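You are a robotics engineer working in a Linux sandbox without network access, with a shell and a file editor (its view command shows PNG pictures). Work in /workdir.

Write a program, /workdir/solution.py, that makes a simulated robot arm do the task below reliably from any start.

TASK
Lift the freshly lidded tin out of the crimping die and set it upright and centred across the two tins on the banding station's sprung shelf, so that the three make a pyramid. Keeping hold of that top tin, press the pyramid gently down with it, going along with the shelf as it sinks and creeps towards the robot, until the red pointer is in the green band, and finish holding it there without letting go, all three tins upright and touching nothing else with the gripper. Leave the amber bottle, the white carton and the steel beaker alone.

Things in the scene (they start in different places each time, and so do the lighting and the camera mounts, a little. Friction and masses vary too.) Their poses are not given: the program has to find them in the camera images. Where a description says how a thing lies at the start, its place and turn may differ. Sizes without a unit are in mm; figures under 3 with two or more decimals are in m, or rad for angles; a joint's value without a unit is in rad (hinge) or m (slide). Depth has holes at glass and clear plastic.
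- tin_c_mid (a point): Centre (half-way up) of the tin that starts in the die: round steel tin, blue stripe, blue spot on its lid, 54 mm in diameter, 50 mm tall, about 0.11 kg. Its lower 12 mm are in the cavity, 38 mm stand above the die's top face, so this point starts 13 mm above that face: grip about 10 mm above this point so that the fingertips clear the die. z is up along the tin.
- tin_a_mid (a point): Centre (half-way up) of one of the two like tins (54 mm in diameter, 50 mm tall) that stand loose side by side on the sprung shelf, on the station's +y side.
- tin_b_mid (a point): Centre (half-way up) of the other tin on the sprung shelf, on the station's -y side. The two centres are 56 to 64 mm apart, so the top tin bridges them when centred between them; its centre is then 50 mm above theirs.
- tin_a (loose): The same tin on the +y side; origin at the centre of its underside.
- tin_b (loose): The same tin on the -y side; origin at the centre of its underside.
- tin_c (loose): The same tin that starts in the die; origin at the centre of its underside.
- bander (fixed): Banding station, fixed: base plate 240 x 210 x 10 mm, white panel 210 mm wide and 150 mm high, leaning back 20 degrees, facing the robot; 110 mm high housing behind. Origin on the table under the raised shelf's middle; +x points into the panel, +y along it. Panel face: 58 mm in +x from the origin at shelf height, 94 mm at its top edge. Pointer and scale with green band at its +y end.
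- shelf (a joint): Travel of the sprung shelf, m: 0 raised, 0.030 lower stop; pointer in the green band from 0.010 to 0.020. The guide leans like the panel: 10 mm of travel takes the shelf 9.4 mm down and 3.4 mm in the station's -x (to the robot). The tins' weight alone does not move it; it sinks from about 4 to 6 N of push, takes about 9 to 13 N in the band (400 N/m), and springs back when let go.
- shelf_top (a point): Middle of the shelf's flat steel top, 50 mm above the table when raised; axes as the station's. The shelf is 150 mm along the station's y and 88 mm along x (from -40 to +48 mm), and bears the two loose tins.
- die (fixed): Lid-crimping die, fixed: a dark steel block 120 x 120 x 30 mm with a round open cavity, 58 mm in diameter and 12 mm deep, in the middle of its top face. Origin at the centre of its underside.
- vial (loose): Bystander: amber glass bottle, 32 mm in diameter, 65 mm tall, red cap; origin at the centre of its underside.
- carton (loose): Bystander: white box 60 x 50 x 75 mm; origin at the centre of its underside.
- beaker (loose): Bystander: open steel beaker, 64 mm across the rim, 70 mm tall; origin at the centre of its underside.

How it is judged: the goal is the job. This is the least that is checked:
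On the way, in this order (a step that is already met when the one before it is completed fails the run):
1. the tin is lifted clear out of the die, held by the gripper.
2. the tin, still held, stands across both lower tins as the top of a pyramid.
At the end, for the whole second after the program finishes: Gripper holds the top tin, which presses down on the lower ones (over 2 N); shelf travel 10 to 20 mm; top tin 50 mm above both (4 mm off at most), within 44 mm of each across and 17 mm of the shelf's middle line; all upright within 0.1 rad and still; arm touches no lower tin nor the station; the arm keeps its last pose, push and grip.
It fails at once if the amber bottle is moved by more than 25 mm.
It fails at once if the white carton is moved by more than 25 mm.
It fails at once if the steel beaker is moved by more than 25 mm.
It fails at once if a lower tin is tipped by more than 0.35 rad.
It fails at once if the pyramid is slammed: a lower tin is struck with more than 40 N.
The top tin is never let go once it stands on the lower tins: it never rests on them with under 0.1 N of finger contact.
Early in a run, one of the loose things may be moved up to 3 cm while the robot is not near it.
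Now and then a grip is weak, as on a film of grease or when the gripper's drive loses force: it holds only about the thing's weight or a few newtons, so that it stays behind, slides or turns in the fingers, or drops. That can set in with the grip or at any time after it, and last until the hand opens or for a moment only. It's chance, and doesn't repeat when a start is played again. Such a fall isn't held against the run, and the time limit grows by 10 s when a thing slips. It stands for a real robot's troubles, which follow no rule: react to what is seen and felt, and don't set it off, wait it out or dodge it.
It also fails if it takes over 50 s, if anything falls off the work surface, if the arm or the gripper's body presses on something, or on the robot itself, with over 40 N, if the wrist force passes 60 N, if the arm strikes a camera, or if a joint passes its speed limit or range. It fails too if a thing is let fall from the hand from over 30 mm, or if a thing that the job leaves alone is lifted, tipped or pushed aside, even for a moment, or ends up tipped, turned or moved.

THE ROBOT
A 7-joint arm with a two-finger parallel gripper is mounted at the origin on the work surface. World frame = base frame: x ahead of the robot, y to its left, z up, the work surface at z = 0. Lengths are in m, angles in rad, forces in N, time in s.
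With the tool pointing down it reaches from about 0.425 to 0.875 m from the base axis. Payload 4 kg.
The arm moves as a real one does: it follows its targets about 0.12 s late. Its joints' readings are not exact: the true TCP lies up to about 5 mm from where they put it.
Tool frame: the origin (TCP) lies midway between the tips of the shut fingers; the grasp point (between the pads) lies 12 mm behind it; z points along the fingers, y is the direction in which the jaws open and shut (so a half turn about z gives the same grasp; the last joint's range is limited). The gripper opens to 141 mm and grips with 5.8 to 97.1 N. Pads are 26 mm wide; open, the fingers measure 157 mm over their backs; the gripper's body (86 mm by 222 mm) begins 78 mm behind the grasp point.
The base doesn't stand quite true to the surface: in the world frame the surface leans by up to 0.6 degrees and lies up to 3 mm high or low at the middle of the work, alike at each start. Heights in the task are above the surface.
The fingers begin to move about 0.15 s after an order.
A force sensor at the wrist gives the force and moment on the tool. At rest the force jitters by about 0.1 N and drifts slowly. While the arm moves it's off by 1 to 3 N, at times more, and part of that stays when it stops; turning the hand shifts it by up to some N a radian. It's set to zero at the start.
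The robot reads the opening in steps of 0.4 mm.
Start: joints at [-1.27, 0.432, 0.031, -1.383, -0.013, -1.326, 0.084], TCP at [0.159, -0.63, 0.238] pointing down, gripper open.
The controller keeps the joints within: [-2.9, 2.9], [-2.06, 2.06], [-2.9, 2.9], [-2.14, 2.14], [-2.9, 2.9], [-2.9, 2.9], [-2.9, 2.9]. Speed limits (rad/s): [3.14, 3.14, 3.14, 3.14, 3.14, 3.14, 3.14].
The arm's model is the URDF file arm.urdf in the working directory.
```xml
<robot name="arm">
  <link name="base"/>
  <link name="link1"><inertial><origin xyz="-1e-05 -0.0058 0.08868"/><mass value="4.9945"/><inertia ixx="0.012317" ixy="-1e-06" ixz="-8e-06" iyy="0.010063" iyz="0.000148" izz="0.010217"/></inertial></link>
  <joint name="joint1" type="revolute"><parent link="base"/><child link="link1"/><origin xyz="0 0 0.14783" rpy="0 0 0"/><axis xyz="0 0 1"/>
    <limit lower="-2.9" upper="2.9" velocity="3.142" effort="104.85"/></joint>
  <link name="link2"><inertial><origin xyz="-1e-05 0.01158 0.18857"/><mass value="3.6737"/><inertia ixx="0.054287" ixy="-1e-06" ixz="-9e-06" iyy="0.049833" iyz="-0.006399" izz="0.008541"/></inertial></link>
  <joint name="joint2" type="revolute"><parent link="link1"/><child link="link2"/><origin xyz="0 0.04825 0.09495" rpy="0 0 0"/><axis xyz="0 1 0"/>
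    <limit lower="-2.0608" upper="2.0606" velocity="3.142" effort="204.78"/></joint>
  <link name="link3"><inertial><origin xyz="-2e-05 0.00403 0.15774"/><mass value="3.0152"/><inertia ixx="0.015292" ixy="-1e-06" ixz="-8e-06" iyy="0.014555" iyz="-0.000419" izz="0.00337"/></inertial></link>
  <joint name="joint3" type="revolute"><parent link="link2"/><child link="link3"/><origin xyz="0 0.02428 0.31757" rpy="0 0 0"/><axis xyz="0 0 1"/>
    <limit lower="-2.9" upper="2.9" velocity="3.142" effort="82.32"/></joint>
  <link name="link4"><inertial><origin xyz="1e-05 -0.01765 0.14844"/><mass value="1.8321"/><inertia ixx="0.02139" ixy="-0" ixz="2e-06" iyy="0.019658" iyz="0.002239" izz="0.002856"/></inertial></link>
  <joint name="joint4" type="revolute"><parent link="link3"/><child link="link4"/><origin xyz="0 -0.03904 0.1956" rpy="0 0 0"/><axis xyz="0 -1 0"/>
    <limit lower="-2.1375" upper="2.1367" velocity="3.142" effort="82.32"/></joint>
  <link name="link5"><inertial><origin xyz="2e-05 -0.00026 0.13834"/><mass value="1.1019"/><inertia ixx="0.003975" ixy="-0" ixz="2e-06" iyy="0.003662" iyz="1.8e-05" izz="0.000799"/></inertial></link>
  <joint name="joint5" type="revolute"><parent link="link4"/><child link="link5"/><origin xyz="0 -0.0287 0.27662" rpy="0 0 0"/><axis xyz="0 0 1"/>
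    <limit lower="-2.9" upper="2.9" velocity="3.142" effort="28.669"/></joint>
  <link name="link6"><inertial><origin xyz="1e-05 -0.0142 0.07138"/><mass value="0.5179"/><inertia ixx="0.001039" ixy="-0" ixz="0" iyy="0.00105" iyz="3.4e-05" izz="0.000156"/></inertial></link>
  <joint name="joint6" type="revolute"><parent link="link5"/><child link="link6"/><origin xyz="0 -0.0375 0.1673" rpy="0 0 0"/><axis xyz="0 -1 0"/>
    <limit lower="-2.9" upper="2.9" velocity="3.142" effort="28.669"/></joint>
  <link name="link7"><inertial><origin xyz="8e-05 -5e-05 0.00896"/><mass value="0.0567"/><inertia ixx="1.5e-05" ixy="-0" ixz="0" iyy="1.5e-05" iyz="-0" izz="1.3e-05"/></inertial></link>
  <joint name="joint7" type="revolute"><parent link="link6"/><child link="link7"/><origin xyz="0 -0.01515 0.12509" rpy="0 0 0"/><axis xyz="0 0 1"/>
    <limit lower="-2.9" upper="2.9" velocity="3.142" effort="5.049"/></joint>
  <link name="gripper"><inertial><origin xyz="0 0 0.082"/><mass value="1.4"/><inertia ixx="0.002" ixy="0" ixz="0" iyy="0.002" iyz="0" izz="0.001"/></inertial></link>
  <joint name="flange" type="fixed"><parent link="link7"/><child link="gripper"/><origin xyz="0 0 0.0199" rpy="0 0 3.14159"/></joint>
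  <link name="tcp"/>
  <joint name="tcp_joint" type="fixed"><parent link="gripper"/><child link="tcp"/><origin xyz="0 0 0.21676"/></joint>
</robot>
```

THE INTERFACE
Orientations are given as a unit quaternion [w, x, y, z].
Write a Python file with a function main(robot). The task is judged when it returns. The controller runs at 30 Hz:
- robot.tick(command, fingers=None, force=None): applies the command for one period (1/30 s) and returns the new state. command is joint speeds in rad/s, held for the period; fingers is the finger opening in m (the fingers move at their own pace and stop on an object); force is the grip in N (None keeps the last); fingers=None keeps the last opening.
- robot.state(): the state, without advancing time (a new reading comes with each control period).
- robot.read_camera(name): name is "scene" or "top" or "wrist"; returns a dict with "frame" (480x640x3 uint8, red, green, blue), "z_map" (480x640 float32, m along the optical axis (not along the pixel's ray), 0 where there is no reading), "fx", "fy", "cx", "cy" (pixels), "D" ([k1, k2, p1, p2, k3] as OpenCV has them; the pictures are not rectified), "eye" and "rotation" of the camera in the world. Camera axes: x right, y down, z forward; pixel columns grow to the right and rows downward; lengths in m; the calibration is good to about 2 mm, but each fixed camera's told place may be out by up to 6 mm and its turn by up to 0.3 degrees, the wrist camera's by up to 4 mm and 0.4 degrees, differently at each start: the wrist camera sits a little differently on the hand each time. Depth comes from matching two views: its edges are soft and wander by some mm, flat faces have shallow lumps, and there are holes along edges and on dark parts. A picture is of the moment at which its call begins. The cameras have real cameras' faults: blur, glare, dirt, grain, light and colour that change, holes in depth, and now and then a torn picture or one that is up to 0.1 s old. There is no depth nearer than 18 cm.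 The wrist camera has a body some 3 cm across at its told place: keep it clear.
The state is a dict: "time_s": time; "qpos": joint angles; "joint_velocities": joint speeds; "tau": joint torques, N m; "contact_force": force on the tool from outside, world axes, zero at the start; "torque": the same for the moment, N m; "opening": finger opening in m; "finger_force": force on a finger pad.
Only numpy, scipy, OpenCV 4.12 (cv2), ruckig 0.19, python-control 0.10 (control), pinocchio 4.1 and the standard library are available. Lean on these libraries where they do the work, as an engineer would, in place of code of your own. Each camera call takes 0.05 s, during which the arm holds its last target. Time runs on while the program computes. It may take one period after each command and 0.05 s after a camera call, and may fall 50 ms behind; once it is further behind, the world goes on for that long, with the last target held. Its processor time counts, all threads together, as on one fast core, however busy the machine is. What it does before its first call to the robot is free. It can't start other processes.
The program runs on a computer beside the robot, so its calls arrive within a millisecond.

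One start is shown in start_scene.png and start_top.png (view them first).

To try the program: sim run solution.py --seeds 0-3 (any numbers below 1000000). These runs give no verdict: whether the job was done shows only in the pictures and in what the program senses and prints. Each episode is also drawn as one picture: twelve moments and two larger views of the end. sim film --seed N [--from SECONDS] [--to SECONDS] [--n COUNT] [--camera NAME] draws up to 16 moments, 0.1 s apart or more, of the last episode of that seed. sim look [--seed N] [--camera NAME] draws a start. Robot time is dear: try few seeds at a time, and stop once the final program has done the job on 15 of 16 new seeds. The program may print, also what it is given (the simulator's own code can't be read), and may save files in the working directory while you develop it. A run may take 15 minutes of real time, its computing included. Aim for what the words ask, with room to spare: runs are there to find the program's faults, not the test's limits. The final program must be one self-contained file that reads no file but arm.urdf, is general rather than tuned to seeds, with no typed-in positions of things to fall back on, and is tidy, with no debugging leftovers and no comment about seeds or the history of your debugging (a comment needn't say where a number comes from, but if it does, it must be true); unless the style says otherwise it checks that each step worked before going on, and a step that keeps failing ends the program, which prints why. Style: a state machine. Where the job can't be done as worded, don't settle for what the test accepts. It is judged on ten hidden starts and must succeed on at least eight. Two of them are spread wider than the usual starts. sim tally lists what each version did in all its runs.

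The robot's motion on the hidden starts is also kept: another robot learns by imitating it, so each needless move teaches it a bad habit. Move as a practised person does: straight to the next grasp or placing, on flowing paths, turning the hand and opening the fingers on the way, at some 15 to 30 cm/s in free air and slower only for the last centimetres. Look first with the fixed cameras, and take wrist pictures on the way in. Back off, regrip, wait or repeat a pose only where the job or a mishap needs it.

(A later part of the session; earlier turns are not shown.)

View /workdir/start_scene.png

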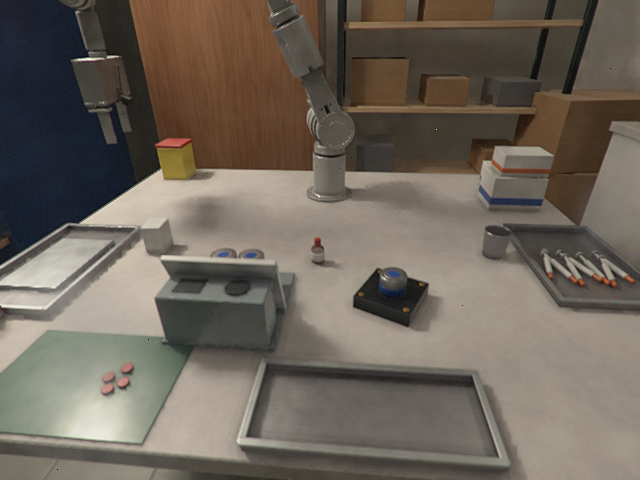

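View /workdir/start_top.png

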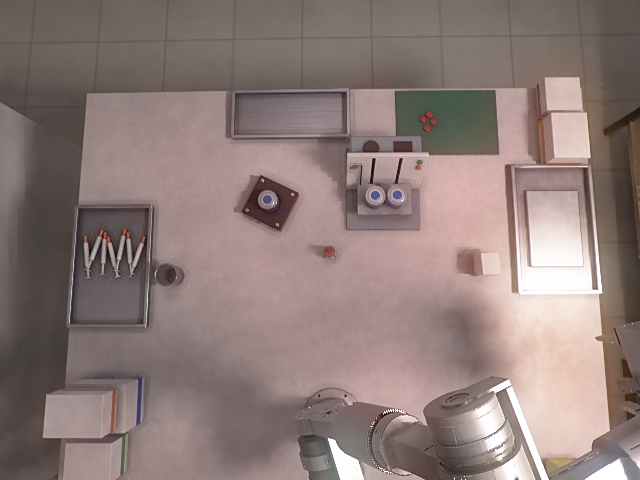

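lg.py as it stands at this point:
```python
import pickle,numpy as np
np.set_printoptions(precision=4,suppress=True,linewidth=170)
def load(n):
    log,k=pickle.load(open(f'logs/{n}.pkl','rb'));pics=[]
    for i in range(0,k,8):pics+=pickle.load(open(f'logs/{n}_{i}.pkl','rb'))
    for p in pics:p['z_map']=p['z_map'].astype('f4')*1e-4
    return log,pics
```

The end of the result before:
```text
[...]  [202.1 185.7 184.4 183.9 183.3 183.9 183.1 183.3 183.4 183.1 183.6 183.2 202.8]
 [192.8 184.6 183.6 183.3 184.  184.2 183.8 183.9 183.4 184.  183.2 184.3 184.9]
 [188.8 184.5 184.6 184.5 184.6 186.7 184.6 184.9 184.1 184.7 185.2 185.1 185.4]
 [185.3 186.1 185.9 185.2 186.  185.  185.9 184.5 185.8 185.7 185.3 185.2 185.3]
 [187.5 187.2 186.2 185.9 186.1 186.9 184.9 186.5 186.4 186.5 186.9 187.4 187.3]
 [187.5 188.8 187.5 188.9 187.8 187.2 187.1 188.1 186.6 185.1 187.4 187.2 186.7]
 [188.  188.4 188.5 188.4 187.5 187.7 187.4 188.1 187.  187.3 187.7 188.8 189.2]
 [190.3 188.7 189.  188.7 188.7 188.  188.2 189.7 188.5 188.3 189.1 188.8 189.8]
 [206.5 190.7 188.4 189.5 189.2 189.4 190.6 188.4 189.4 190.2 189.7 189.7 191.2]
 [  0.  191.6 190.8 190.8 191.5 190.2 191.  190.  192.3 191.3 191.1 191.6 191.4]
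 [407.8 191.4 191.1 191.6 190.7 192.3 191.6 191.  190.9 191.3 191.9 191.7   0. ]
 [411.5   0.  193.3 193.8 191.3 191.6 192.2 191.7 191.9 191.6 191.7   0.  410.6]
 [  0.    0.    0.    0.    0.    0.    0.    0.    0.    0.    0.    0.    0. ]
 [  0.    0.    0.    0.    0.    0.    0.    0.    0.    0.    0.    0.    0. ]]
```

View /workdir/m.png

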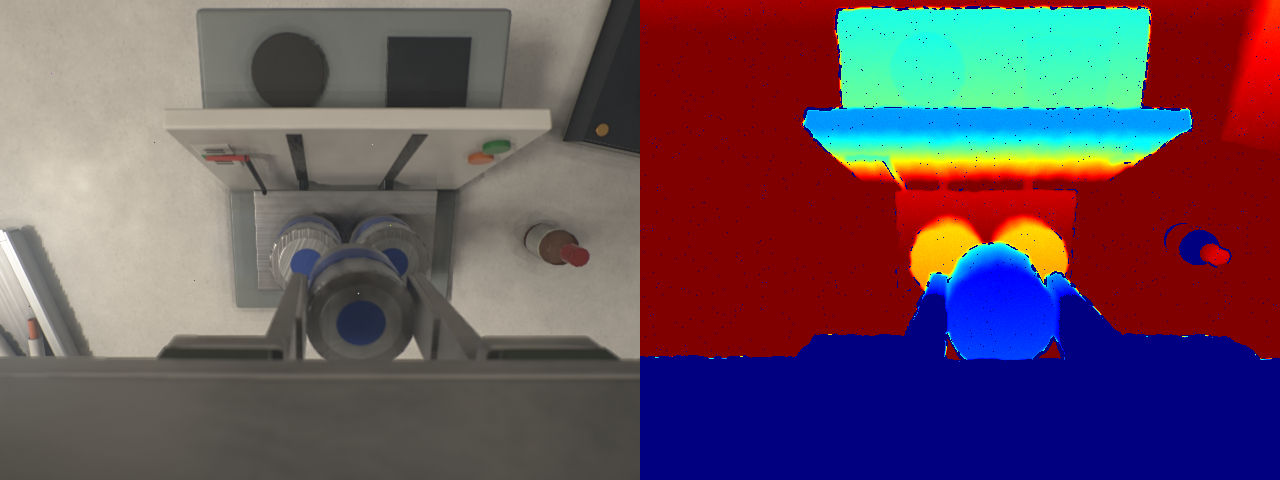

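```bash
cd /workdir; cat > solution.py <<'E'
"""Take the tin out of the die, stack it on the two shelf tins and press the shelf into the green band.

The job is a state machine (class Job):

    survey -> reach -> grip -> carry -> set_down -> press -> done

with squeeze, back_off, put_back and search for a grip that turns out weak.

A pose is [x, y, z, yaw, pitch] of the TCP: yaw is the heading of the tool's x axis, pitch a turn
about the jaw axis (0: fingers straight down).  A tin is located by the blue spot on its lid.
"""
from collections import Counter, namedtuple

import cv2
import numpy as np
import pinocchio as pin
import ruckig
from scipy.optimize import least_squares
from scipy.spatial.transform import Rotation

DT = 1 / 30
CAMERA_TIME = 0.05
UP = np.array([0.0, 0.0, 1.0])

# The things
TIN_RADIUS = 0.027
TIN_HEIGHT = 0.050
SPOT_RADIUS = 0.0118
DIE_LID_Z = 0.068
SHELF_LID_Z = 0.100
BYSTANDER_HEIGHT = 0.075
LEAN = np.radians(20)           # of the panel and of the shelf's guide
BAND_MIDDLE = 0.015             # shelf travel
BAND_PUSH = (7.0, 17.0)         # N at the wrist in the band, with room for the sensor's error

# The robot
START_JOINTS = np.array([-1.27, 0.432, 0.031, -1.383, -0.013, -1.326, 0.084])
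JOINT_RANGE = np.array([2.9, 2.06, 2.9, 2.14, 2.9, 2.9, 2.9])
JOINT_SPEED = 2.5
SOLVED_JOINTS = [0, 1, 3, 4, 5, 6]      # the third joint stays as it starts
INNER_REACH = 0.45

# The handling
OPENING = 0.088
GRIP_FORCE = 40.0
FIRM_FORCE = 90.0
GRIP_DEPTH = 0.024              # fingertips below the lid
CLEARANCE = 0.015
FREE_SPEED = 0.28
RISE_SPEED = 0.18
CONTACT_SPEED = 0.025
SLOW_GAP = 0.012                # the last stretch before a touch is made at CONTACT_SPEED
TOUCH_FORCE = 2.5
CRASH_FORCE = 25.0
SLIP = 0.003                    # a shift in the fingers that counts as a slip
TRIES = 4                       # of each state


class Failure(Exception):
    """The job cannot go on; the message says why."""


def unit(vector):
    return vector / np.linalg.norm(vector)


def heading(yaw):
    return np.array([np.cos(yaw), np.sin(yaw), 0.0])


def shift(vector):
    """A change of pose that only translates."""
    return np.r_[vector, 0.0, 0.0]


def tool_rotation(pose):
    """Tool-to-world rotation of a pose, or of each of several."""
    return Rotation.from_euler("ZY", pose[..., 3:]).as_matrix() * [1, -1, -1]


def fit_plane(points):
    """Centre and upward normal of the plane through most of the points."""
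    for _ in range(3):
        centre = points.mean(0)
        normal = np.linalg.eigh(np.cov(points.T))[1][:, 0]
        error = np.abs((points - centre) @ normal)
        points = points[error <= 3 * np.median(error)]
    return centre, normal if normal[2] > 0 else -normal


# ---------------------------------------------------------------- motion

class Kinematics:
    def __init__(self):
        self.model = pin.buildModelFromUrdf("arm.urdf")
        self.data = self.model.createData()
        self.tcp = self.model.getFrameId("tcp")

    def frame(self, joints):
        pin.framesForwardKinematics(self.model, self.data, joints)
        return self.data.oMf[self.tcp].copy()

    def pose(self, joints):
        frame = self.frame(joints)
        yaw, pitch, _ = Rotation.from_matrix(frame.rotation * [1, -1, -1]).as_euler("ZYX")
        return np.r_[frame.translation, yaw, pitch]

    def solve(self, pose, joints):
        """The joints for a pose, starting from those given; None if there are none."""
        rotation, joints = tool_rotation(pose), joints.copy()
        for _ in range(30):
            frame = self.frame(joints)
            error = np.r_[pose[:3] - frame.translation, pin.log3(rotation @ frame.rotation.T)]
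            if np.linalg.norm(error) < 1e-5:
                return joints
            jacobian = pin.computeFrameJacobian(self.model, self.data, joints, self.tcp,
                                                pin.LOCAL_WORLD_ALIGNED)[:, SOLVED_JOINTS]
            step = np.linalg.lstsq(jacobian, error, rcond=1e-4)[0]
            joints[SOLVED_JOINTS] += step / max(1.0, np.abs(step).max() / 0.4)
        return None

    def reaches(self, pose):
        seed = START_JOINTS.copy()
        seed[0] = np.arctan2(pose[1], pose[0])
        joints = self.solve(pose, seed)
        return joints is not None and np.all(np.abs(joints) < JOINT_RANGE - 0.05)


class Stroke(namedtuple("Stroke", "times offsets")):
    """A smooth change of pose over time.  Strokes that overlap add up to one flowing path."""

    @classmethod
    def line(cls, change, speed, acceleration=0.7, jerk=4.0):
        length = max(np.linalg.norm(change[:3]), 0.25 * np.abs(change[3:]).max(), 1e-5)
        times, share = cls.profile(length, speed, acceleration, jerk)
        return cls(times, np.outer(share, change))

    @classmethod
    def across(cls, start, end, speed):
        """A level move: straight, or round the base where straight would come too near it."""
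        change = (end - start) * [1, 1, 0, 1, 1]
        line = cls.line(change, speed)
        radii = np.hypot(*(start + line.offsets)[:, :2].T)
        if radii.min() > min(INNER_REACH, radii[0] - 0.005, radii[-1] - 0.005):
            return line
        first, last = np.arctan2(start[1], start[0]), np.arctan2(end[1], end[0])
        length = np.hypot((last - first) * (radii[0] + radii[-1]) / 2, radii[-1] - radii[0])
        times, share = cls.profile(length, speed, 0.7, 4.0)
        radius, angle = radii[0] + share * (radii[-1] - radii[0]), first + share * (last - first)
        offsets = np.outer(share, change)
        offsets[:, :2] = np.c_[radius * np.cos(angle), radius * np.sin(angle)] - start[:2]
        return cls(times, offsets)

    @staticmethod
    def profile(length, speed, acceleration, jerk):
        """Times, and the share of the way covered at each, of a jerk-limited move from rest to rest."""
        move, trajectory = ruckig.InputParameter(1), ruckig.Trajectory(1)
        move.target_position = [length]
        move.max_velocity, move.max_acceleration, move.max_jerk = [speed], [acceleration], [jerk]
        ruckig.Ruckig(1).calculate(move, trajectory)
        times = np.linspace(0, trajectory.duration, int(trajectory.duration * 120) + 2)
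        return times, np.array([trajectory.at_time(t)[0][0] for t in times]) / length

    @property
    def end(self):
        return self.times[-1]

    def delayed(self, seconds):
        return Stroke(self.times + seconds, self.offsets)

    def at(self, time):
        return np.stack([np.interp(time, self.times, column) for column in self.offsets.T], -1)


class Arm:
    """Plays strokes on the robot, one control period at a time."""

    def __init__(self, robot, kinematics):
        self.robot, self.kinematics = robot, kinematics
        self.state = robot.state()
        at_start = np.abs(self.state["qpos"] - START_JOINTS).max() < 0.01
        self.target = (START_JOINTS if at_start else self.state["qpos"]).copy()
        self.origin = kinematics.pose(self.target)
        self.strokes = []
        self.clock = 0.0
        self.fingers, self.grip_force = None, GRIP_FORCE

    def planned(self, time):
        return self.origin + sum(stroke.at(time) for stroke in self.strokes)

    @property
    def pose(self):
        return self.planned(self.clock)

    @property
    def goal(self):
        return self.planned(np.inf)

    @property
    def time_left(self):
        return max([stroke.end - self.clock for stroke in self.strokes], default=0.0)

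    @property
    def frame(self):
        """The tool frame by the joints' readings."""
        return self.kinematics.frame(self.state["qpos"])

    def play(self, *strokes):
        self.strokes += [stroke.delayed(self.clock) for stroke in strokes]

    def steer(self, goal, speed=0.08):
        """Bend the move under way so that it ends at this pose."""
        change = goal - self.goal
        if np.abs(change).max() > 0.0004:
            self.play(Stroke.line(change, speed))

    def brake(self):
        """Replace the move under way by a short stop."""
        velocity = (self.planned(self.clock + 0.01) - self.pose) / 0.01
        duration = 0.06 + np.linalg.norm(velocity[:3])
        share = np.linspace(0, 1, 20)
        self.origin, self.strokes = self.pose, []
        self.play(Stroke(share * duration, np.outer(share - share ** 2 / 2, velocity * duration)))

    def step(self, lead=0.0):
        paused = self.robot.state()["time_s"] - self.state["time_s"]
        self.clock += DT + min(paused, CAMERA_TIME)
        joints = self.kinematics.solve(self.planned(self.clock + lead), self.target)
        if joints is None or np.any(np.abs(joints) > JOINT_RANGE):
            raise Failure("the path leaves the arm's reach")
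        speeds = (joints - self.target) / DT
        speeds /= max(1.0, np.abs(speeds).max() / JOINT_SPEED)
        self.target += speeds * DT
        self.state = self.robot.tick(speeds, fingers=self.fingers, force=self.grip_force)
        self.origin = self.origin + sum(s.offsets[-1] for s in self.strokes if s.end <= self.clock)
        self.strokes = [stroke for stroke in self.strokes if stroke.end > self.clock]

    def run(self, extra=0.0):
        """Finish the move under way, and stay for some seconds more."""
        end = self.clock + self.time_left + extra
        while self.clock < end:
            self.step()

    def look(self, camera):
        """Take a picture; the target runs ahead by half the pause, so that the motion stays even."""
        self.step(lead=CAMERA_TIME / 2)
        return Picture(self.robot.read_camera(camera), self.frame)


# ---------------------------------------------------------------- vision

Lid = namedtuple("Lid", "centre normal")        # normal is None where there is too little depth


def blueness(image):
    red, blue = image[..., 0].astype(np.float32), image[..., 2].astype(np.float32)
    return (blue - red) / (blue + red + 15)


class Picture:
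    STRIDE = 2          # pixels between the points of the cloud
    CELL = 0.0006       # of the patch in which a spot's outline is traced

    def __init__(self, reading, hand):
        self.image, self.depth, self.hand = reading["frame"], reading["z_map"], hand
        self.eye = np.asarray(reading["eye"], float)
        self.rotation = Rotation.from_quat(np.roll(reading["rotation"], -1)).as_matrix()
        self.matrix = np.array([[reading["fx"], 0, reading["cx"]], [0, reading["fy"], reading["cy"]], [0, 0, 1]])
        self.distortion = np.asarray(reading["D"], float)

    def cloud(self):
        """World points on a grid of pixels, NaN where there is no depth."""
        depth = self.depth[::self.STRIDE, ::self.STRIDE]
        pixels = np.indices(depth.shape)[::-1].reshape(2, -1).T * float(self.STRIDE)
        rays = cv2.undistortPoints(pixels[:, None].copy(), self.matrix, self.distortion).reshape(*depth.shape, 2)
        depth = np.where(depth > 0, depth, np.nan)
        return np.dstack([rays * depth[..., None], depth]) @ self.rotation.T + self.eye

    def lids(self, cloud):
        """The centres of all lids that face up on the work surface."""
        blue = blueness(cv2.resize(self.image, cloud.shape[1::-1], interpolation=cv2.INTER_AREA))
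        scale = 0.5 * SPOT_RADIUS * self.matrix[0, 0] / (self.eye[2] - DIE_LID_Z) / self.STRIDE
        blob = cv2.GaussianBlur(blue, (0, 0), scale) - cv2.GaussianBlur(blue, (0, 0), 3 * scale)
        peaks = np.argwhere((blob == cv2.dilate(blob, np.ones((5, 5)))) & (blob > 0.04))
        found = []
        for row, column in sorted(peaks, key=lambda peak: -blob[tuple(peak)])[:40]:
            points = cloud[max(row - 1, 0):row + 2, max(column - 1, 0):column + 2].reshape(-1, 3)
            points = points[np.isfinite(points[:, 2])]
            if len(points) < 3:
                continue
            guess = np.median(points, 0)
            if 0.035 < guess[2] < 0.18 and guess[0] > 0.2 and np.hypot(*guess[:2]) < 0.9:
                lid = self.lid(guess, 0.008, outline=0.7)
                if lid and all(np.linalg.norm(lid.centre - other) > TIN_RADIUS for other in found):
                    found.append(lid.centre)
        return found

    def patch(self, centre, axes, half_width):
        """Resample the picture on a plane: each cell's ray from the eye, blueness, and the multiple
        of the ray at which the depth puts the surface (0: no depth)."""
        line = np.arange(-half_width, half_width, self.CELL)
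        rays = centre - self.eye + line[:, None, None] * axes[0] + line[None, :, None] * axes[1]
        x, y, z = np.moveaxis(rays @ self.rotation, -1, 0)
        x, y = x / z, y / z
        k1, k2, p1, p2, k3 = self.distortion
        r2 = x * x + y * y
        radial = 1 + r2 * (k1 + r2 * (k2 + r2 * k3))
        u = self.matrix[0, 0] * (x * radial + 2 * p1 * x * y + p2 * (r2 + 2 * x * x)) + self.matrix[0, 2]
        v = self.matrix[1, 1] * (y * radial + 2 * p2 * x * y + p1 * (r2 + 2 * y * y)) + self.matrix[1, 2]
        u, v = u.astype(np.float32), v.astype(np.float32)
        blue = cv2.GaussianBlur(blueness(cv2.remap(self.image, u, v, cv2.INTER_LINEAR)), (0, 0), 1.3)
        return rays, blue, cv2.remap(self.depth, u, v, cv2.INTER_NEAREST) / z

    def lid(self, guess, reach, normal=UP, outline=0.45, in_hand=False):
        """The lid within reach of the guess whose spot shows this share of its outline, or None.
        A lid in the hand may be too near for depth: its range then comes from the spot's size."""
        first = unit(np.cross(normal, self.rotation[:, 0]))
        axes = np.array([first, np.cross(normal, first)])
        rays, blue, scale = self.patch(guess, axes, reach + SPOT_RADIUS + 0.006)
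        points = self.eye + rays * scale[..., None]
        near = (scale > 0) & (np.abs((points - guess) @ normal) < max(min(reach, 0.025), 0.015))
        seen = cv2.morphologyEx(near.astype(np.uint8), cv2.MORPH_CLOSE, np.ones((9, 9))) > 0
        if in_hand:
            seen |= scale == 0
        spot_cells = np.pi * (SPOT_RADIUS / self.CELL) ** 2
        if seen.sum() < spot_cells:
            return None
        values = np.sort(blue[seen])
        spot_level, steel_level = values[-int(spot_cells / 6)], values[len(values) // 4]
        if spot_level - steel_level < 0.06:
            return None
        mask = seen & (blue > (spot_level + steel_level) / 2)
        _, labels, stats, _ = cv2.connectedComponentsWithStats(mask.astype(np.uint8))
        open_view = cv2.erode(seen.astype(np.uint8), np.ones((5, 5))) > 0
        found = []
        for label in 1 + np.flatnonzero(stats[1:, cv2.CC_STAT_AREA] > 0.3 * spot_cells):
            blob = labels == label
            contour = max(cv2.findContours(blob.astype(np.uint8), cv2.RETR_EXTERNAL, cv2.CHAIN_APPROX_NONE)[0], key=len)
            columns, rows = contour[:, 0].T
            if (blob & near).sum() > 0.7 * blob.sum():
                stretch = np.median(((points - self.eye) @ normal)[blob & near]) / ((guess - self.eye) @ normal)
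            elif in_hand:
                stretch = np.sqrt(spot_cells / blob.sum())
            else:
                continue
            middle = self.eye + stretch * rays[blob].mean(0)
            edge = self.eye + stretch * rays[rows, columns][open_view[rows, columns]]
            offset, share = self.fit_spot((edge - middle) @ axes.T)
            centre = middle + offset @ axes
            if share >= outline and np.linalg.norm(centre - guess) < reach:
                found.append((share, centre))
        if not found:
            return None
        centre = max(found, key=lambda item: item[0])[1]
        face = near & (np.linalg.norm(points - centre, axis=-1) < 0.7 * TIN_RADIUS)
        return Lid(centre, fit_plane(points[face])[1] if face.sum() > 2 * spot_cells else None)

    def fit_spot(self, edge):
        """Centre of the spot-sized circle through these plane points, and the share of it they cover."""
        radius, tolerance = SPOT_RADIUS - self.CELL / 2, 0.0012
        line = np.arange(-0.008, 0.0081, 0.001)
        centres = np.stack(np.meshgrid(line, line), -1).reshape(-1, 1, 2)
        fits = np.abs(np.linalg.norm(edge - centres, axis=-1) - radius) < tolerance
        best = fits.sum(1).argmax()
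        edge = edge[fits[best]]
        if len(edge) < 20:
            return np.zeros(2), 0.0
        centre = least_squares(lambda c: np.linalg.norm(edge - c, axis=1) - radius, centres[best, 0], method="lm").x
        sectors = np.arctan2(*(edge - centre).T) // np.radians(10)
        return centre, len(set(sectors)) / 36


class Track:
    """A lid's place: a first guess, replaced by wrist sightings that agree with it or each other.
    A lone sighting may come from a torn or stale picture."""

    def __init__(self, guess):
        self.guess, self.sightings, self.fix = guess, [], None

    @property
    def centre(self):
        return self.guess if self.fix is None else self.fix

    def update(self, picture):
        lid = picture.lid(self.centre, 0.02) or (self.fix is None and picture.lid(self.centre, 0.04))
        if not lid:
            return
        self.sightings.append(lid.centre)
        points = np.array(self.sightings[-5:])
        agree = np.linalg.norm(points[:, None] - points, axis=-1) < 0.0025
        votes = agree.sum(1) + 0.5 * (np.linalg.norm(points - self.guess, axis=1) < 0.004)
        best = len(votes) - 1 - votes[::-1].argmax()
        if votes[best] > 1:
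            self.fix = points[agree[best]].mean(0)


class Terrain:
    """Heights of what stands on the work surface, for keeping the hand clear of it."""
    CELL = 0.005
    CORNER = np.array([-0.2, -1.0])
    SHAPE = (260, 400)

    def __init__(self, cloud):
        arm = cv2.dilate((cloud[..., 2] > 0.2).astype(np.uint8), np.ones((5, 5))) > 0
        self.points = cloud[~arm & (cloud[..., 2] > -0.03)]
        heights = np.zeros(self.SHAPE, np.float32)
        np.maximum.at(heights, self.cells(self.points), self.points[:, 2].astype(np.float32))
        width = 2 * round(CLEARANCE / self.CELL) + 3
        self.heights = cv2.dilate(heights, cv2.getStructuringElement(cv2.MORPH_ELLIPSE, (width, width)))

    def cells(self, points):
        index = np.clip(((points[..., :2] - self.CORNER) / self.CELL).astype(int), 0, np.array(self.SHAPE) - 1)
        return index[..., 0], index[..., 1]

    def gap(self, poses, shape, floor=0.0):
        """For each pose, the least height above the terrain of these points in the tool frame."""
        points = poses[..., None, :3] + shape @ np.swapaxes(tool_rotation(poses), -1, -2)
        return (points[..., 2] - np.maximum(self.heights[self.cells(points)], floor)).min(-1)


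def box_points(xs, ys, zs):
    return np.stack(np.meshgrid(xs, ys, zs), -1).reshape(-1, 3)


BODY_SHAPE = np.r_[box_points(np.linspace(-0.043, 0.043, 5), np.linspace(-0.111, 0.111, 11), [-0.085]),
                   box_points([-0.043, 0.043], np.linspace(-0.111, 0.111, 11), [-0.13]),
                   box_points([0.06, 0.1], [-0.04, 0.0], [-0.175])]
FINGER_SHAPE = np.r_[box_points([-0.013, 0.013], [-0.053, -0.03, 0.03, 0.053], [0.0]),
                     box_points([-0.018, 0.018], [-0.065, 0.065], [-0.05])]
TIN_SHAPE = np.array([TIN_RADIUS * heading(a) + (TIN_HEIGHT - GRIP_DEPTH) * UP for a in np.arange(8) * np.pi / 4])


def plan_hop(terrain, start, end, shape, cruise):
    """Strokes that rise to the cruising height, cross and sink to the end pose, overlapped as far as
    the terrain allows.  Bystanders may have moved, so their height is respected everywhere."""
    across = Stroke.across(start, end, FREE_SPEED)
    shape = np.r_[shape, BODY_SHAPE]

    def clear(*strokes):
        times = np.arange(0, max(stroke.end for stroke in strokes), 0.05)
        poses = start + sum(stroke.at(times) for stroke in strokes)
        away = np.minimum(*(np.hypot(*(poses - pose)[:, :2].T) for pose in (start, end))) > 0.008
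        return not away.any() or terrain.gap(poses[away], shape, BYSTANDER_HEIGHT).min() > CLEARANCE

    for height in max(cruise, start[2]) + np.arange(0, 0.15, 0.02):
        rise = Stroke.line(shift((height - start[2]) * UP), RISE_SPEED)
        if not clear(rise, across.delayed(rise.end)):
            continue
        delays = np.append(np.arange(0, rise.end, 0.1), rise.end)
        across = next(across.delayed(d) for d in delays if clear(rise, across.delayed(d)))
        sink = Stroke.line(shift((end[2] - height) * UP), RISE_SPEED * 0.8, acceleration=0.4)
        delays = np.append(np.arange(max(across.end + 0.25 - sink.end, rise.end), across.end, 0.1),
                           max(across.end, rise.end))
        return rise, across, next((sink.delayed(d) for d in delays if clear(rise, across, sink.delayed(d))),
                                  sink.delayed(delays[-1]))
    raise Failure("there is no clear path for the hand")


def station_yaw(points, lower):
    """Heading of the station's x axis, from the panel behind the two lower lids."""
    middle, along = (lower[0] + lower[1]) / 2, lower[0] - lower[1]
    yaw = np.arctan(-along[0] / along[1])
    points = points[(points[:, 2] > 0.07) & (points[:, 2] < 0.135)] - middle
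    for width in (0.025, 0.015):
        across = points @ heading(yaw + np.pi / 2)
        proud = points @ heading(yaw) - 0.058 - (points[:, 2] + TIN_HEIGHT) * np.tan(LEAN)
        panel = (np.abs(across) < 0.085) & (np.abs(proud) < width)
        if panel.sum() < 30:
            return None
        across, proud = across[panel], proud[panel]
        line = least_squares(lambda c: c[0] + c[1] * across - proud, [0, 0], loss="cauchy", f_scale=0.002)
        yaw -= np.arctan(line.x[1])
    return yaw


# ---------------------------------------------------------------- the job

class Job:
    """Each state is a method that checks its own result and returns the next state."""

    def __init__(self, robot):
        self.kinematics = Kinematics()
        self.arm = Arm(robot, self.kinematics)
        self.terrain = self.yaw = None      # yaw: of the station
        self.tin = None                     # Track of the top tin's lid where it is picked up
        self.lower = []                     # Tracks of the lower tins' lids
        self.top_view = []                  # the lower lids as the top camera places them
        self.top_error = None               # wrist camera's place of a lid less the top camera's
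        self.hold = None                    # the held lid's centre in the tool frame
        self.pitch = 0.0                    # of the hand when the held tin is upright
        self.idle_force = None              # wrist force before the tin touches
        self.touch_z = None                 # height of the held lid as the tin touches the lower ones
        self.entries = Counter()

    def run(self):
        state = self.survey
        while state:
            self.entries[state.__name__] += 1
            if self.entries[state.__name__] > TRIES + 2 * (state == self.press):
                raise Failure(f"the step '{state.__name__}' keeps failing")
            self.report(state.__name__)
            state = state()

    def report(self, text):
        print(f"{self.arm.state['time_s']:5.1f} s  {text}")

    # ---- what the states share

    @property
    def guide(self):
        """The direction in which the shelf sinks."""
        return -np.cos(LEAN) * UP - np.sin(LEAN) * heading(self.yaw)

    @property
    def holding(self):
        return abs(self.arm.state["opening"] - 2 * TIN_RADIUS) < 0.008

    @property
    def grip_depth(self):
        return -self.hold[2]

    @property
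    def push(self):
        return self.arm.state["contact_force"][2] - self.idle_force

    def stacked_lid(self):
        """Where the top tin's lid belongs while the shelf is raised."""
        errors = [t.fix - t.guess for t in self.lower if t.fix is not None]
        shared = errors[0] if errors and np.linalg.norm(errors[0]) < 0.008 else 0.0
        return np.mean([t.guess + shared if t.fix is None else t.fix for t in self.lower], 0) + TIN_HEIGHT * UP

    def pose_with_lid_at(self, lid, yaw):
        pose = np.r_[lid, yaw, self.pitch]
        return pose - shift(tool_rotation(pose) @ self.hold)

    def pose_on_shelf(self, travel):
        lid = self.stacked_lid()
        if self.touch_z is not None:
            lid[2] = self.touch_z
        return self.pose_with_lid_at(lid + travel * self.guide, self.yaw)

    def choose_grasp(self, lid):
        """The grasp nearest to the hand's pose at the shelf that is in reach and clear of things."""
        options = [(turn, pitch) for turn in np.arange(-1.6, 1.61, 0.1) for pitch in np.arange(0, 0.41, 0.04)]
        options.sort(key=lambda option: abs(option[0]) + 4 * option[1])
        poses = np.array([np.r_[lid, self.yaw + turn, pitch] for turn, pitch in options])
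        poses[:, :3] += GRIP_DEPTH * tool_rotation(poses)[:, :, 2]
        roomy = self.terrain.gap(poses, BODY_SHAPE * [1.2, 1.1, 1]) > CLEARANCE
        for pose in poses[roomy]:
            pressed = np.r_[self.stacked_lid() + 0.02 * self.guide - GRIP_DEPTH * UP, self.yaw, pose[4]]
            if self.kinematics.reaches(pose) and self.kinematics.reaches(pressed):
                return pose
        raise Failure("no grasp of the tin is both in reach and clear of other things")

    def watch_hold(self, picture):
        """Measure how the tin sits in the fingers; tell whether it has slipped (None: not seen)."""
        hand = picture.hand
        normal = hand.rotation @ np.array([-np.sin(self.pitch), 0, -np.cos(self.pitch)])
        lid = picture.lid(hand.act(self.hold), 0.03, normal, outline=0.6, in_hand=True)
        if not lid:
            return None
        hold = hand.actInv(lid.centre)
        slipped = np.linalg.norm(hold - self.hold) > SLIP
        if lid.normal is not None:
            x, _, z = hand.rotation.T @ lid.normal
            if abs(np.arctan2(-x, -z) - self.pitch) > 0.07:
                self.pitch, slipped = np.arctan2(-x, -z), True
        if slipped:
            self.hold = hold
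            self.report(f"the tin has shifted in the fingers, which now reach {self.grip_depth * 1e3:.0f} mm down it")
        return slipped

    def check_force(self, rest):
        if np.linalg.norm(self.arm.state["contact_force"] - rest) > CRASH_FORCE:
            self.arm.brake()
            self.arm.run()
            raise Failure("the hand has run into something")

    # ---- the states

    def survey(self):
        """Find the three tins, the station's heading and the lie of the land with the top camera."""
        picture = self.arm.look("top")
        cloud = picture.cloud()
        radius = np.hypot(cloud[..., 0], cloud[..., 1])
        table = cloud[(np.abs(cloud[..., 2]) < 0.025) & (cloud[..., 0] > 0.25) & (radius < 0.8)]
        centre, normal = fit_plane(table[::7])
        lids = [lid - ((lid - centre) @ normal - lid[2]) * -UP for lid in picture.lids(cloud)]
        lower = [lid for lid in lids if abs(lid[2] - SHELF_LID_Z) < 0.012]
        in_die = [lid for lid in lids if abs(lid[2] - DIE_LID_Z) < 0.012]
        if len(lower) != 2 or len(in_die) != 1 or np.linalg.norm(lower[0] - lower[1]) > 0.08:
            self.report("the top camera does not show one tin in the die and two side by side on the shelf")
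            self.arm.run(0.3)
            return self.survey
        cloud[..., 2] = (cloud - centre) @ normal
        self.terrain = Terrain(cloud)
        self.yaw = station_yaw(self.terrain.points, lower)
        if self.yaw is None:
            self.report("the station's panel is not seen")
            return self.survey
        self.top_view = lower
        self.tin, self.lower = Track(in_die[0]), [Track(lid) for lid in lower]
        return self.reach

    def reach(self):
        """Bring the open fingers round the tin, steered by wrist pictures on the way in."""
        arm, tin = self.arm, self.tin
        grasp = self.choose_grasp(tin.centre) - shift(tin.centre)
        arm.fingers, arm.grip_force = OPENING, GRIP_FORCE
        arm.play(*plan_hop(self.terrain, arm.goal, grasp + shift(tin.centre), FINGER_SHAPE, tin.centre[2] + 0.05))
        next_look, rest = 0.0, arm.state["contact_force"]
        while arm.time_left > 0:
            height = arm.pose[2] - tin.centre[2]
            near = np.hypot(*(arm.pose[:2] - tin.centre[:2])) < 0.07
            if near and arm.clock > next_look and (tin.fix is None or len(tin.sightings) < 3):
                tin.update(arm.look("wrist"))
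                arm.steer(grasp + shift(tin.centre))
                next_look = arm.clock + 0.17
            if near and tin.fix is None and height < 0.025 and arm.goal[2] < arm.pose[2] > arm.planned(arm.clock + DT)[2]:
                self.report("the wrist camera does not find the tin")
                arm.brake()
                return self.search
            arm.step()
            self.check_force(rest)
        if self.top_error is None:
            self.top_error = tin.centre - tin.guess
        self.pitch = grasp[4]
        return self.grip

    def grip(self):
        """Close on the tin; while the fingers move, look whether the lower tins are still where they were."""
        arm = self.arm
        arm.fingers = 0.0
        deadline = arm.clock + 1.2
        picture = arm.look("top")
        for index, before in enumerate(self.top_view):
            lid = picture.lid(before, 0.04, outline=0.8)
            if lid and np.hypot(*(lid.centre - before)[:2]) > 0.005:
                self.top_view[index] = np.r_[lid.centre[:2], before[2]]
        self.lower = [Track(lid + self.top_error) for lid in self.top_view]
        while arm.clock < deadline and arm.state["finger_force"] < 0.8 * GRIP_FORCE:
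            arm.step()
        if not self.holding or arm.state["finger_force"] < 0.8 * GRIP_FORCE:
            self.report(f"poor grip: {arm.state['opening'] * 1e3:.0f} mm, {arm.state['finger_force']:.0f} N")
            return self.regrip
        picture = arm.look("wrist")
        lid = picture.lid(self.tin.centre, 0.012, in_hand=True)
        self.hold = picture.hand.actInv(lid.centre if lid else self.tin.centre)
        self.touch_z = None
        return self.carry

    def regrip(self):
        """Open the fingers round the standing tin and take it afresh."""
        arm = self.arm
        arm.fingers, arm.grip_force = OPENING, GRIP_FORCE
        arm.run(0.5)
        tin = Track(self.tin.centre)
        for _ in range(3):
            picture = arm.look("wrist")
            lid = picture.lid(tin.centre, 0.015, in_hand=True)
            if lid and (lid.normal is None or lid.normal[2] > 0.99):
                pose = np.r_[lid.centre, arm.goal[3], self.choose_grasp(lid.centre)[4]]
                self.tin, self.pitch = Track(lid.centre), pose[4]
                arm.steer(pose + shift(GRIP_DEPTH * tool_rotation(pose)[:, 2]))
                arm.run()
                return self.grip
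        return self.search

    def carry(self):
        """Lift the tin and bring it just above the lower tins, watching it and them on the way."""
        arm = self.arm
        start, above = arm.goal, self.pose_on_shelf(-SLOW_GAP)
        arm.play(*plan_hop(self.terrain, start, above, np.r_[TIN_SHAPE, FINGER_SHAPE], above[2] + 0.03))
        next_look, lift_seen, rest = 0.0, False, arm.state["contact_force"]
        while arm.time_left > 0.3:
            arm.step()
            self.check_force(rest)
            if not self.holding:
                self.report("the tin is no longer between the fingers")
                arm.brake()
                return self.search
            near = np.hypot(*(arm.pose - arm.goal)[:2]) < 0.08
            if (near and arm.clock > next_look) or (not lift_seen and arm.pose[2] > start[2] + 0.025):
                picture = arm.look("wrist")
                if self.watch_hold(picture):
                    arm.grip_force = FIRM_FORCE
                    if self.grip_depth < 0.012 or not self.kinematics.reaches(self.pose_on_shelf(0.02)):
                        arm.brake()
                        return self.put_back
                if near:
                    for track in self.lower:
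                        track.update(picture)
                above = self.pose_on_shelf(-SLOW_GAP)
                if np.abs(above - arm.goal).max() > 0.001:
                    arm.steer(above)
                next_look, lift_seen = arm.clock + 0.17, True
        return self.set_down

    def set_down(self):
        """Come down slowly along the guide until the tin stands on the lower two."""
        arm = self.arm
        expected = self.stacked_lid()[2]
        arm.steer(self.pose_on_shelf(BAND_MIDDLE), CONTACT_SPEED)
        forces, rest = [arm.state["contact_force"][2]], arm.state["contact_force"]
        while True:
            arm.step()
            self.check_force(rest)
            if not self.holding:
                arm.brake()
                return self.search
            height = arm.frame.act(self.hold)[2]
            self.idle_force = np.median(forces[-10:])
            if height < expected + 0.004 and self.push > TOUCH_FORCE:
                self.touch_z = (height + expected) / 2
                return self.press
            if height < expected - 0.003 or arm.time_left == 0:
                self.report("no touch is felt where the lower tins are seen")
                self.touch_z = expected
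                return self.press
            forces.append(arm.state["contact_force"][2])

    def press(self):
        """Go with the shelf into the middle of the green band, and check travel and push there."""
        arm = self.arm
        arm.steer(self.pose_on_shelf(BAND_MIDDLE + 0.001), CONTACT_SPEED / self.entries["press"] ** 0.5)
        end, rest = arm.clock + arm.time_left + 0.3, arm.state["contact_force"]
        while arm.clock < end:
            pushes = []
            for _ in range(4):
                arm.step()
                self.check_force(rest)
                pushes.append(self.push)
            if not self.holding:
                raise Failure("the tin has left the fingers on the pyramid")
            if self.watch_hold(arm.look("wrist")):
                arm.brake()
                return self.squeeze
        travel, push = (self.touch_z - arm.frame.act(self.hold)[2]) / np.cos(LEAN), np.mean(pushes)
        self.report(f"shelf travel {travel * 1e3:.1f} mm, push {push:.1f} N")
        if abs(travel - BAND_MIDDLE) < 0.003 and BAND_PUSH[0] < push < BAND_PUSH[1]:
            return None
        return self.press

    def squeeze(self):
        """The tin has slid under the push: grip harder, or fetch a fresh grip if that has been tried."""
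        arm = self.arm
        tried, arm.grip_force = arm.grip_force == FIRM_FORCE, FIRM_FORCE
        arm.run(0.2)
        self.watch_hold(arm.look("wrist"))
        if tried or self.grip_depth > TIN_HEIGHT - 0.010:
            return self.back_off
        return self.press

    def back_off(self):
        """Let the shelf up and lift the tin off the pyramid, unless it stays behind there."""
        arm = self.arm
        arm.steer(self.pose_on_shelf(-SLOW_GAP), 2 * CONTACT_SPEED)
        arm.run(0.1)
        self.watch_hold(arm.look("wrist"))
        if arm.frame.act(self.hold)[2] < self.touch_z + 0.003:
            self.report("the tin stays on the pyramid")
            return self.press
        return self.put_back

    def put_back(self):
        """Stand the tin where it was picked up, so that the hand can open."""
        arm = self.arm
        yaw = self.choose_grasp(self.tin.centre)[3]
        above = self.pose_with_lid_at(self.tin.centre + 0.02 * UP, yaw)
        arm.play(*plan_hop(self.terrain, arm.goal, above, np.r_[TIN_SHAPE, FINGER_SHAPE], above[2]))
        while arm.time_left > 0 and self.holding:
            arm.step()
        if not self.holding:
            arm.brake()
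            return self.search
        self.watch_hold(arm.look("wrist"))
        arm.steer(self.pose_with_lid_at(self.tin.centre + 0.02 * UP, yaw))
        arm.run()
        arm.steer(self.pose_with_lid_at(self.tin.centre - 0.002 * UP, yaw), 1.5 * CONTACT_SPEED)
        self.idle_force = arm.state["contact_force"][2]
        while arm.time_left > 0 and self.push < 2 * TOUCH_FORCE:
            arm.step()
        arm.brake()
        return self.regrip

    def search(self):
        """Find the tin after it has left the fingers."""
        arm = self.arm
        arm.fingers, arm.grip_force = OPENING, GRIP_FORCE
        arm.run(0.3)
        for _ in range(2):
            picture = arm.look("wrist")
            for lid in picture.lids(picture.cloud()):
                if all(np.linalg.norm(lid - t.centre)  > TIN_RADIUS for t in self.lower) and lid[2] < SHELF_LID_Z + 0.02:
                    self.tin = Track(lid)
                    return self.reach
            arm.steer(arm.goal * [1, 1, 0, 1, 1] + shift(0.3 * UP), RISE_SPEED)
            arm.run(0.2)
        raise Failure("the tin is not found")


def main(robot):
    try:
        Job(robot).run()
        print("Done: holding the pyramid down with the pointer in the green band.")
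    except Failure as failure:
        print(f"Stopped: {failure}.")
E
sed -i 's/lids = \[lid - ((lid - centre) @ normal - lid\[2\]) \* -UP for lid in picture.lids(cloud)\]/lids = [np.r_[lid[:2], (lid - centre) @ normal] for lid in picture.lids(cloud)]/' solution.py
cat > off1.py <<'E'
from lg import *;import solution as S,glob,time
class R:
    def __init__(s,d):s.d=d
    def state(s):return s.d['s']
    def tick(s,*a,**k):return s.d['s']
    def read_camera(s,n):return s.d[n]
for f in sorted(glob.glob('data/*.pkl')):
    d=pickle.load(open(f,'rb'));j=S.Job(R(d));t=time.time();n=j.survey();t1=time.time()-t
    if j.tin is None:print(f,'FAIL');continue
    g=j.choose_grasp(j.tin.centre);st=S.plan_hop(j.terrain,j.arm.goal,g,S.FINGER_SHAPE,.1)
    a=j.top_view[0]-j.top_view[1]
    print(f,j.tin.centre,j.stacked_lid(),'%.4f yaw %.2f %.2f'%(np.linalg.norm(a),j.yaw,np.arctan(-a[0]/a[1])),g[3:],[np.round(s.times[[0,-1]],2) for s in st[1:]],'%.2f %.2f'%(t1,time.time()-t))
K=S.Kinematics()
for n,L in [('15597',[[.5437,.234,.07],[.5569,-.1323,.1],[.5334,-.0755,.1]]),('29737',[[.5797,-.0794,.07],[.5102,.1868,.1],[.5252,.2454,.1]])]:
    log,pics=load(n)
    for p in pics[4:-2]:
        P=S.Picture(p,K.frame(p['state']['qpos']));t=p['state']['time_s'];t0=time.time()
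        f=lambda l:l and l.centre*1e3
        if t<8.8:print(round(t,2),f(P.lid(np.array(L[0]),.02)),round(time.time()-t0,3))
        else:
            h=P.lid(P.hand.act(np.array([0,0,-.025])),.03,in_hand=True,outline=.6);print(round(t,2),P.hand.actInv(h.centre)*1e3,h.normal,[f(P.lid(np.array(l),.02)) for l in L[1:]],round(time.time()-t0,3))
E
OMP_NUM_THREADS=1 python off1.py
```

```text
data/s15384.pkl [0.5323 0.1366 0.0671] [ 0.4774 -0.1294  0.1497] 0.0590 yaw -0.13 -0.13 [-0.1327  0.    ] [array([0.  , 3.97]), array([2.5 , 4.32])] 0.11 0.13
  0.1 s  the top camera does not show one tin in the die and two side by side on the shelf
data/s15597.pkl FAIL
  0.1 s  the top camera does not show one tin in the die and two side by side on the shelf
data/s19121.pkl FAIL
  0.1 s  the top camera does not show one tin in the die and two side by side on the shelf
data/s26061.pkl FAIL
  0.1 s  the top camera does not show one tin in the die and two side by side on the shelf
data/s29737.pkl FAIL
  0.1 s  the top camera does not show one tin in the die and two side by side on the shelf
data/s35242.pkl FAIL
data/s60009.pkl [0.577  0.1216 0.0675] [ 0.4336 -0.1422  0.1493] 0.0586 yaw 0.05 0.13 [0.0542 0.    ] [array([0.  , 3.97]), array([2.5 , 4.32])] 0.06 0.07
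  0.1 s  the top camera does not show one tin in the die and two side by side on the shelf
data/s83369.pkl FAIL
  0.1 s  the top camera does not show one tin in the die and two side by side on the shelf
data/s84018.pkl FAIL
data/s84911.pkl [ 0.4196 -0.0506  0.069 ] [0.4795 0.2853 0.1499] 0.0604 yaw -0.27 -0.34 [-0.265  0.12 ] [array([0.  , 3.02]), array([1.56, 3.37])] 0.05 0.08
  0.1 s  the top camera does not show one tin in the die and two side by side on the shelf
data/s86982.pkl FAIL
  0.1 s  the top camera does not show one tin in the die and two side by side on the shelf
data/s91260.pkl FAIL
2.6 None 0.003
2.92 [549.9021 225.8468  73.6507] 0.008
3.23 [549.3938 225.9303  73.6356] 0.008
3.55 [548.9954 225.4956  73.3857] 0.008
4.3 [548.7982 225.3933  73.2725] 0.008
4.55 [548.7835 225.377   73.2093] 0.008
4.8 [548.8131 225.3656  73.2768] 0.008
5.05 [548.8429 225.3416  73.209 ] 0.009
5.3 [548.8072 225.2292  73.0043] 0.008
5.55 [548.8419 225.1877  73.0835] 0.008
6.1 [548.8404 225.2082  73.0283] 0.008
7.35 [548.8765 225.0493  72.8979] 0.008
8.6 [547.7972 227.4623  72.9874] 0.009
10.05 [ -0.3624  -2.7199 -27.425 ] None [None, None] 0.012
10.27 [ -0.3847  -2.7057 -27.3819] None [None, None] 0.013
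10.48 [ -0.3643  -2.7014 -27.4698] None [None, None] 0.013
10.7 [ -0.3718  -2.7658 -27.4522] None [None, None] 0.013
10.92 [ -0.3244  -2.7779 -27.5175] None [None, None] 0.012
11.13 [ -0.4025  -2.6963 -27.4481] None [None, None] 0.013
11.35 [ -0.3376  -2.6385 -27.5284] None [array([ 561.6151, -141.382 ,  103.4843]), None] 0.018
11.57 [ -0.4131  -2.6348 -27.4225] None [array([ 561.6507, -142.1296,  103.7077]), array([537.674 , -84.463 , 103.8448])] 0.027
11.78 [ -0.4936  -2.6367 -27.4982] None [array([ 561.5543, -142.832 ,  103.7661]), None] 0.018
12.0 [ -0.5124  -2.6536 -27.4427] None [array([ 561.5355, -143.2541,  103.7838]), None] 0.018
12.22 [ -0.517   -2.61   -27.5077] None [array([ 561.1595, -143.4035,  103.9238]), None] 0.016
12.8 [ -0.6013  -2.6591 -27.4603] None [array([ 561.1946, -143.3925,  104.0889]), None] 0.016
13.95 [ -0.5143  -2.6694 -27.4994] None [array([ 561.4772, -143.5826,  104.01  ]), None] 0.016
15.47 [ -0.3823  -2.6823 -27.5396] None [array([ 560.7109, -143.8301,  101.4838]), None] 0.017
16.42 [ -0.3564  -2.6762 -27.5283] [-0.0475 -0.0126  0.9988] [array([ 559.2867, -144.1143,   97.2993]), None] 0.021
17.37 [ -0.2908  -2.6746 -27.5249] None [array([ 557.853 , -144.5761,   92.9343]), None] 0.019
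18.32 [ -0.2226  -2.681  -27.5963] None [array([ 556.2756, -144.9286,   88.5673]), None] 0.022
2.6 [574.3772 -84.0212  69.2128] 0.008
2.92 [574.2016 -84.1099  69.5805] 0.007
3.23 [574.0253 -84.1348  69.8488] 0.008
3.55 [574.7305 -81.8529  69.9745] 0.008
4.3 [573.7588 -84.0173  69.7735] 0.009
4.55 [573.7695 -83.9936  69.8166] 0.008
4.8 [573.6926 -83.9555  69.7927] 0.008
5.05 [573.679  -83.8295  69.8672] 0.008
5.3 [573.5497 -83.6858  69.8908] 0.008
5.55 [573.6406 -83.6861  69.9988] 0.008
6.1 [573.5695 -83.707   69.9855] 0.008
7.35 [573.5659 -83.4875  70.103 ] 0.008
8.6 [573.8173 -82.5252  70.0736] 0.008
10.05 [ -7.4031   0.7404 -25.0779] [-0.0062  0.0041  1.    ] [None, None] 0.013
10.27 [ -7.382    0.736  -25.1254] [-0.0053  0.0042  1.    ] [None, None] 0.013
10.48 [ -7.3596   0.7582 -25.1491] [-0.0102  0.002   0.9999] [None, None] 0.013
10.7 [ -7.3932   0.7443 -25.1082] [-0.0114  0.0015  0.9999] [None, None] 0.013
10.92 [ -7.4041   0.7463 -25.1082] [-0.0116  0.0035  0.9999] [None, None] 0.013
11.13 [ -7.3738   0.7776 -25.1426] [-0.0119 -0.0004  0.9999] [None, None] 0.018
11.35 [ -7.3513   0.8409 -25.163 ] [-0.0113  0.0009  0.9999] [None, array([520.4719, 242.5015, 102.6311])] 0.021
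11.57 [ -7.3309   0.8334 -25.1526] [-0.0099 -0.0011  1.    ] [array([505.3352, 183.9239, 102.7206]), array([520.2713, 243.0131, 102.878 ])] 0.025
11.78 [ -7.34     0.8262 -25.1057] [-0.0091 -0.0071  0.9999] [None, array([520.3061, 243.2146, 102.945 ])] 0.019
12.0 [ -7.3101   0.8351 -25.1182] [-0.009 -0.003  1.   ] [None, array([520.012 , 243.2509, 103.0883])] 0.019
12.22 [ -7.3164   0.814  -25.1045] [-0.0075 -0.0014  1.    ] [None, array([519.9089, 243.3647, 103.2321])] 0.023
12.8 [ -7.3236   0.8218 -25.1179] [-0.0079 -0.001   1.    ] [array([504.994 , 184.9417, 102.8807]), None] 0.019
13.95 [ -7.3073   0.8461 -25.2083] [-0.0044  0.0003  1.    ] [None, None] 0.014
15.4 [ -7.2997   0.8201 -25.2539] [-0.0059  0.0021  1.    ] [None, None] 0.015
16.35 [ -7.3463   0.854  -25.1809] [-0.0057  0.0028  1.    ] [None, None] 0.02
17.3 [ -7.3382   0.8603 -25.2069] [-0.0058  0.0001  1.    ] [None, None] 0.023
18.25 [ -7.3315   0.8562 -25.2478] [-0.0061  0.0017  1.    ] [None, None] 0.02
```

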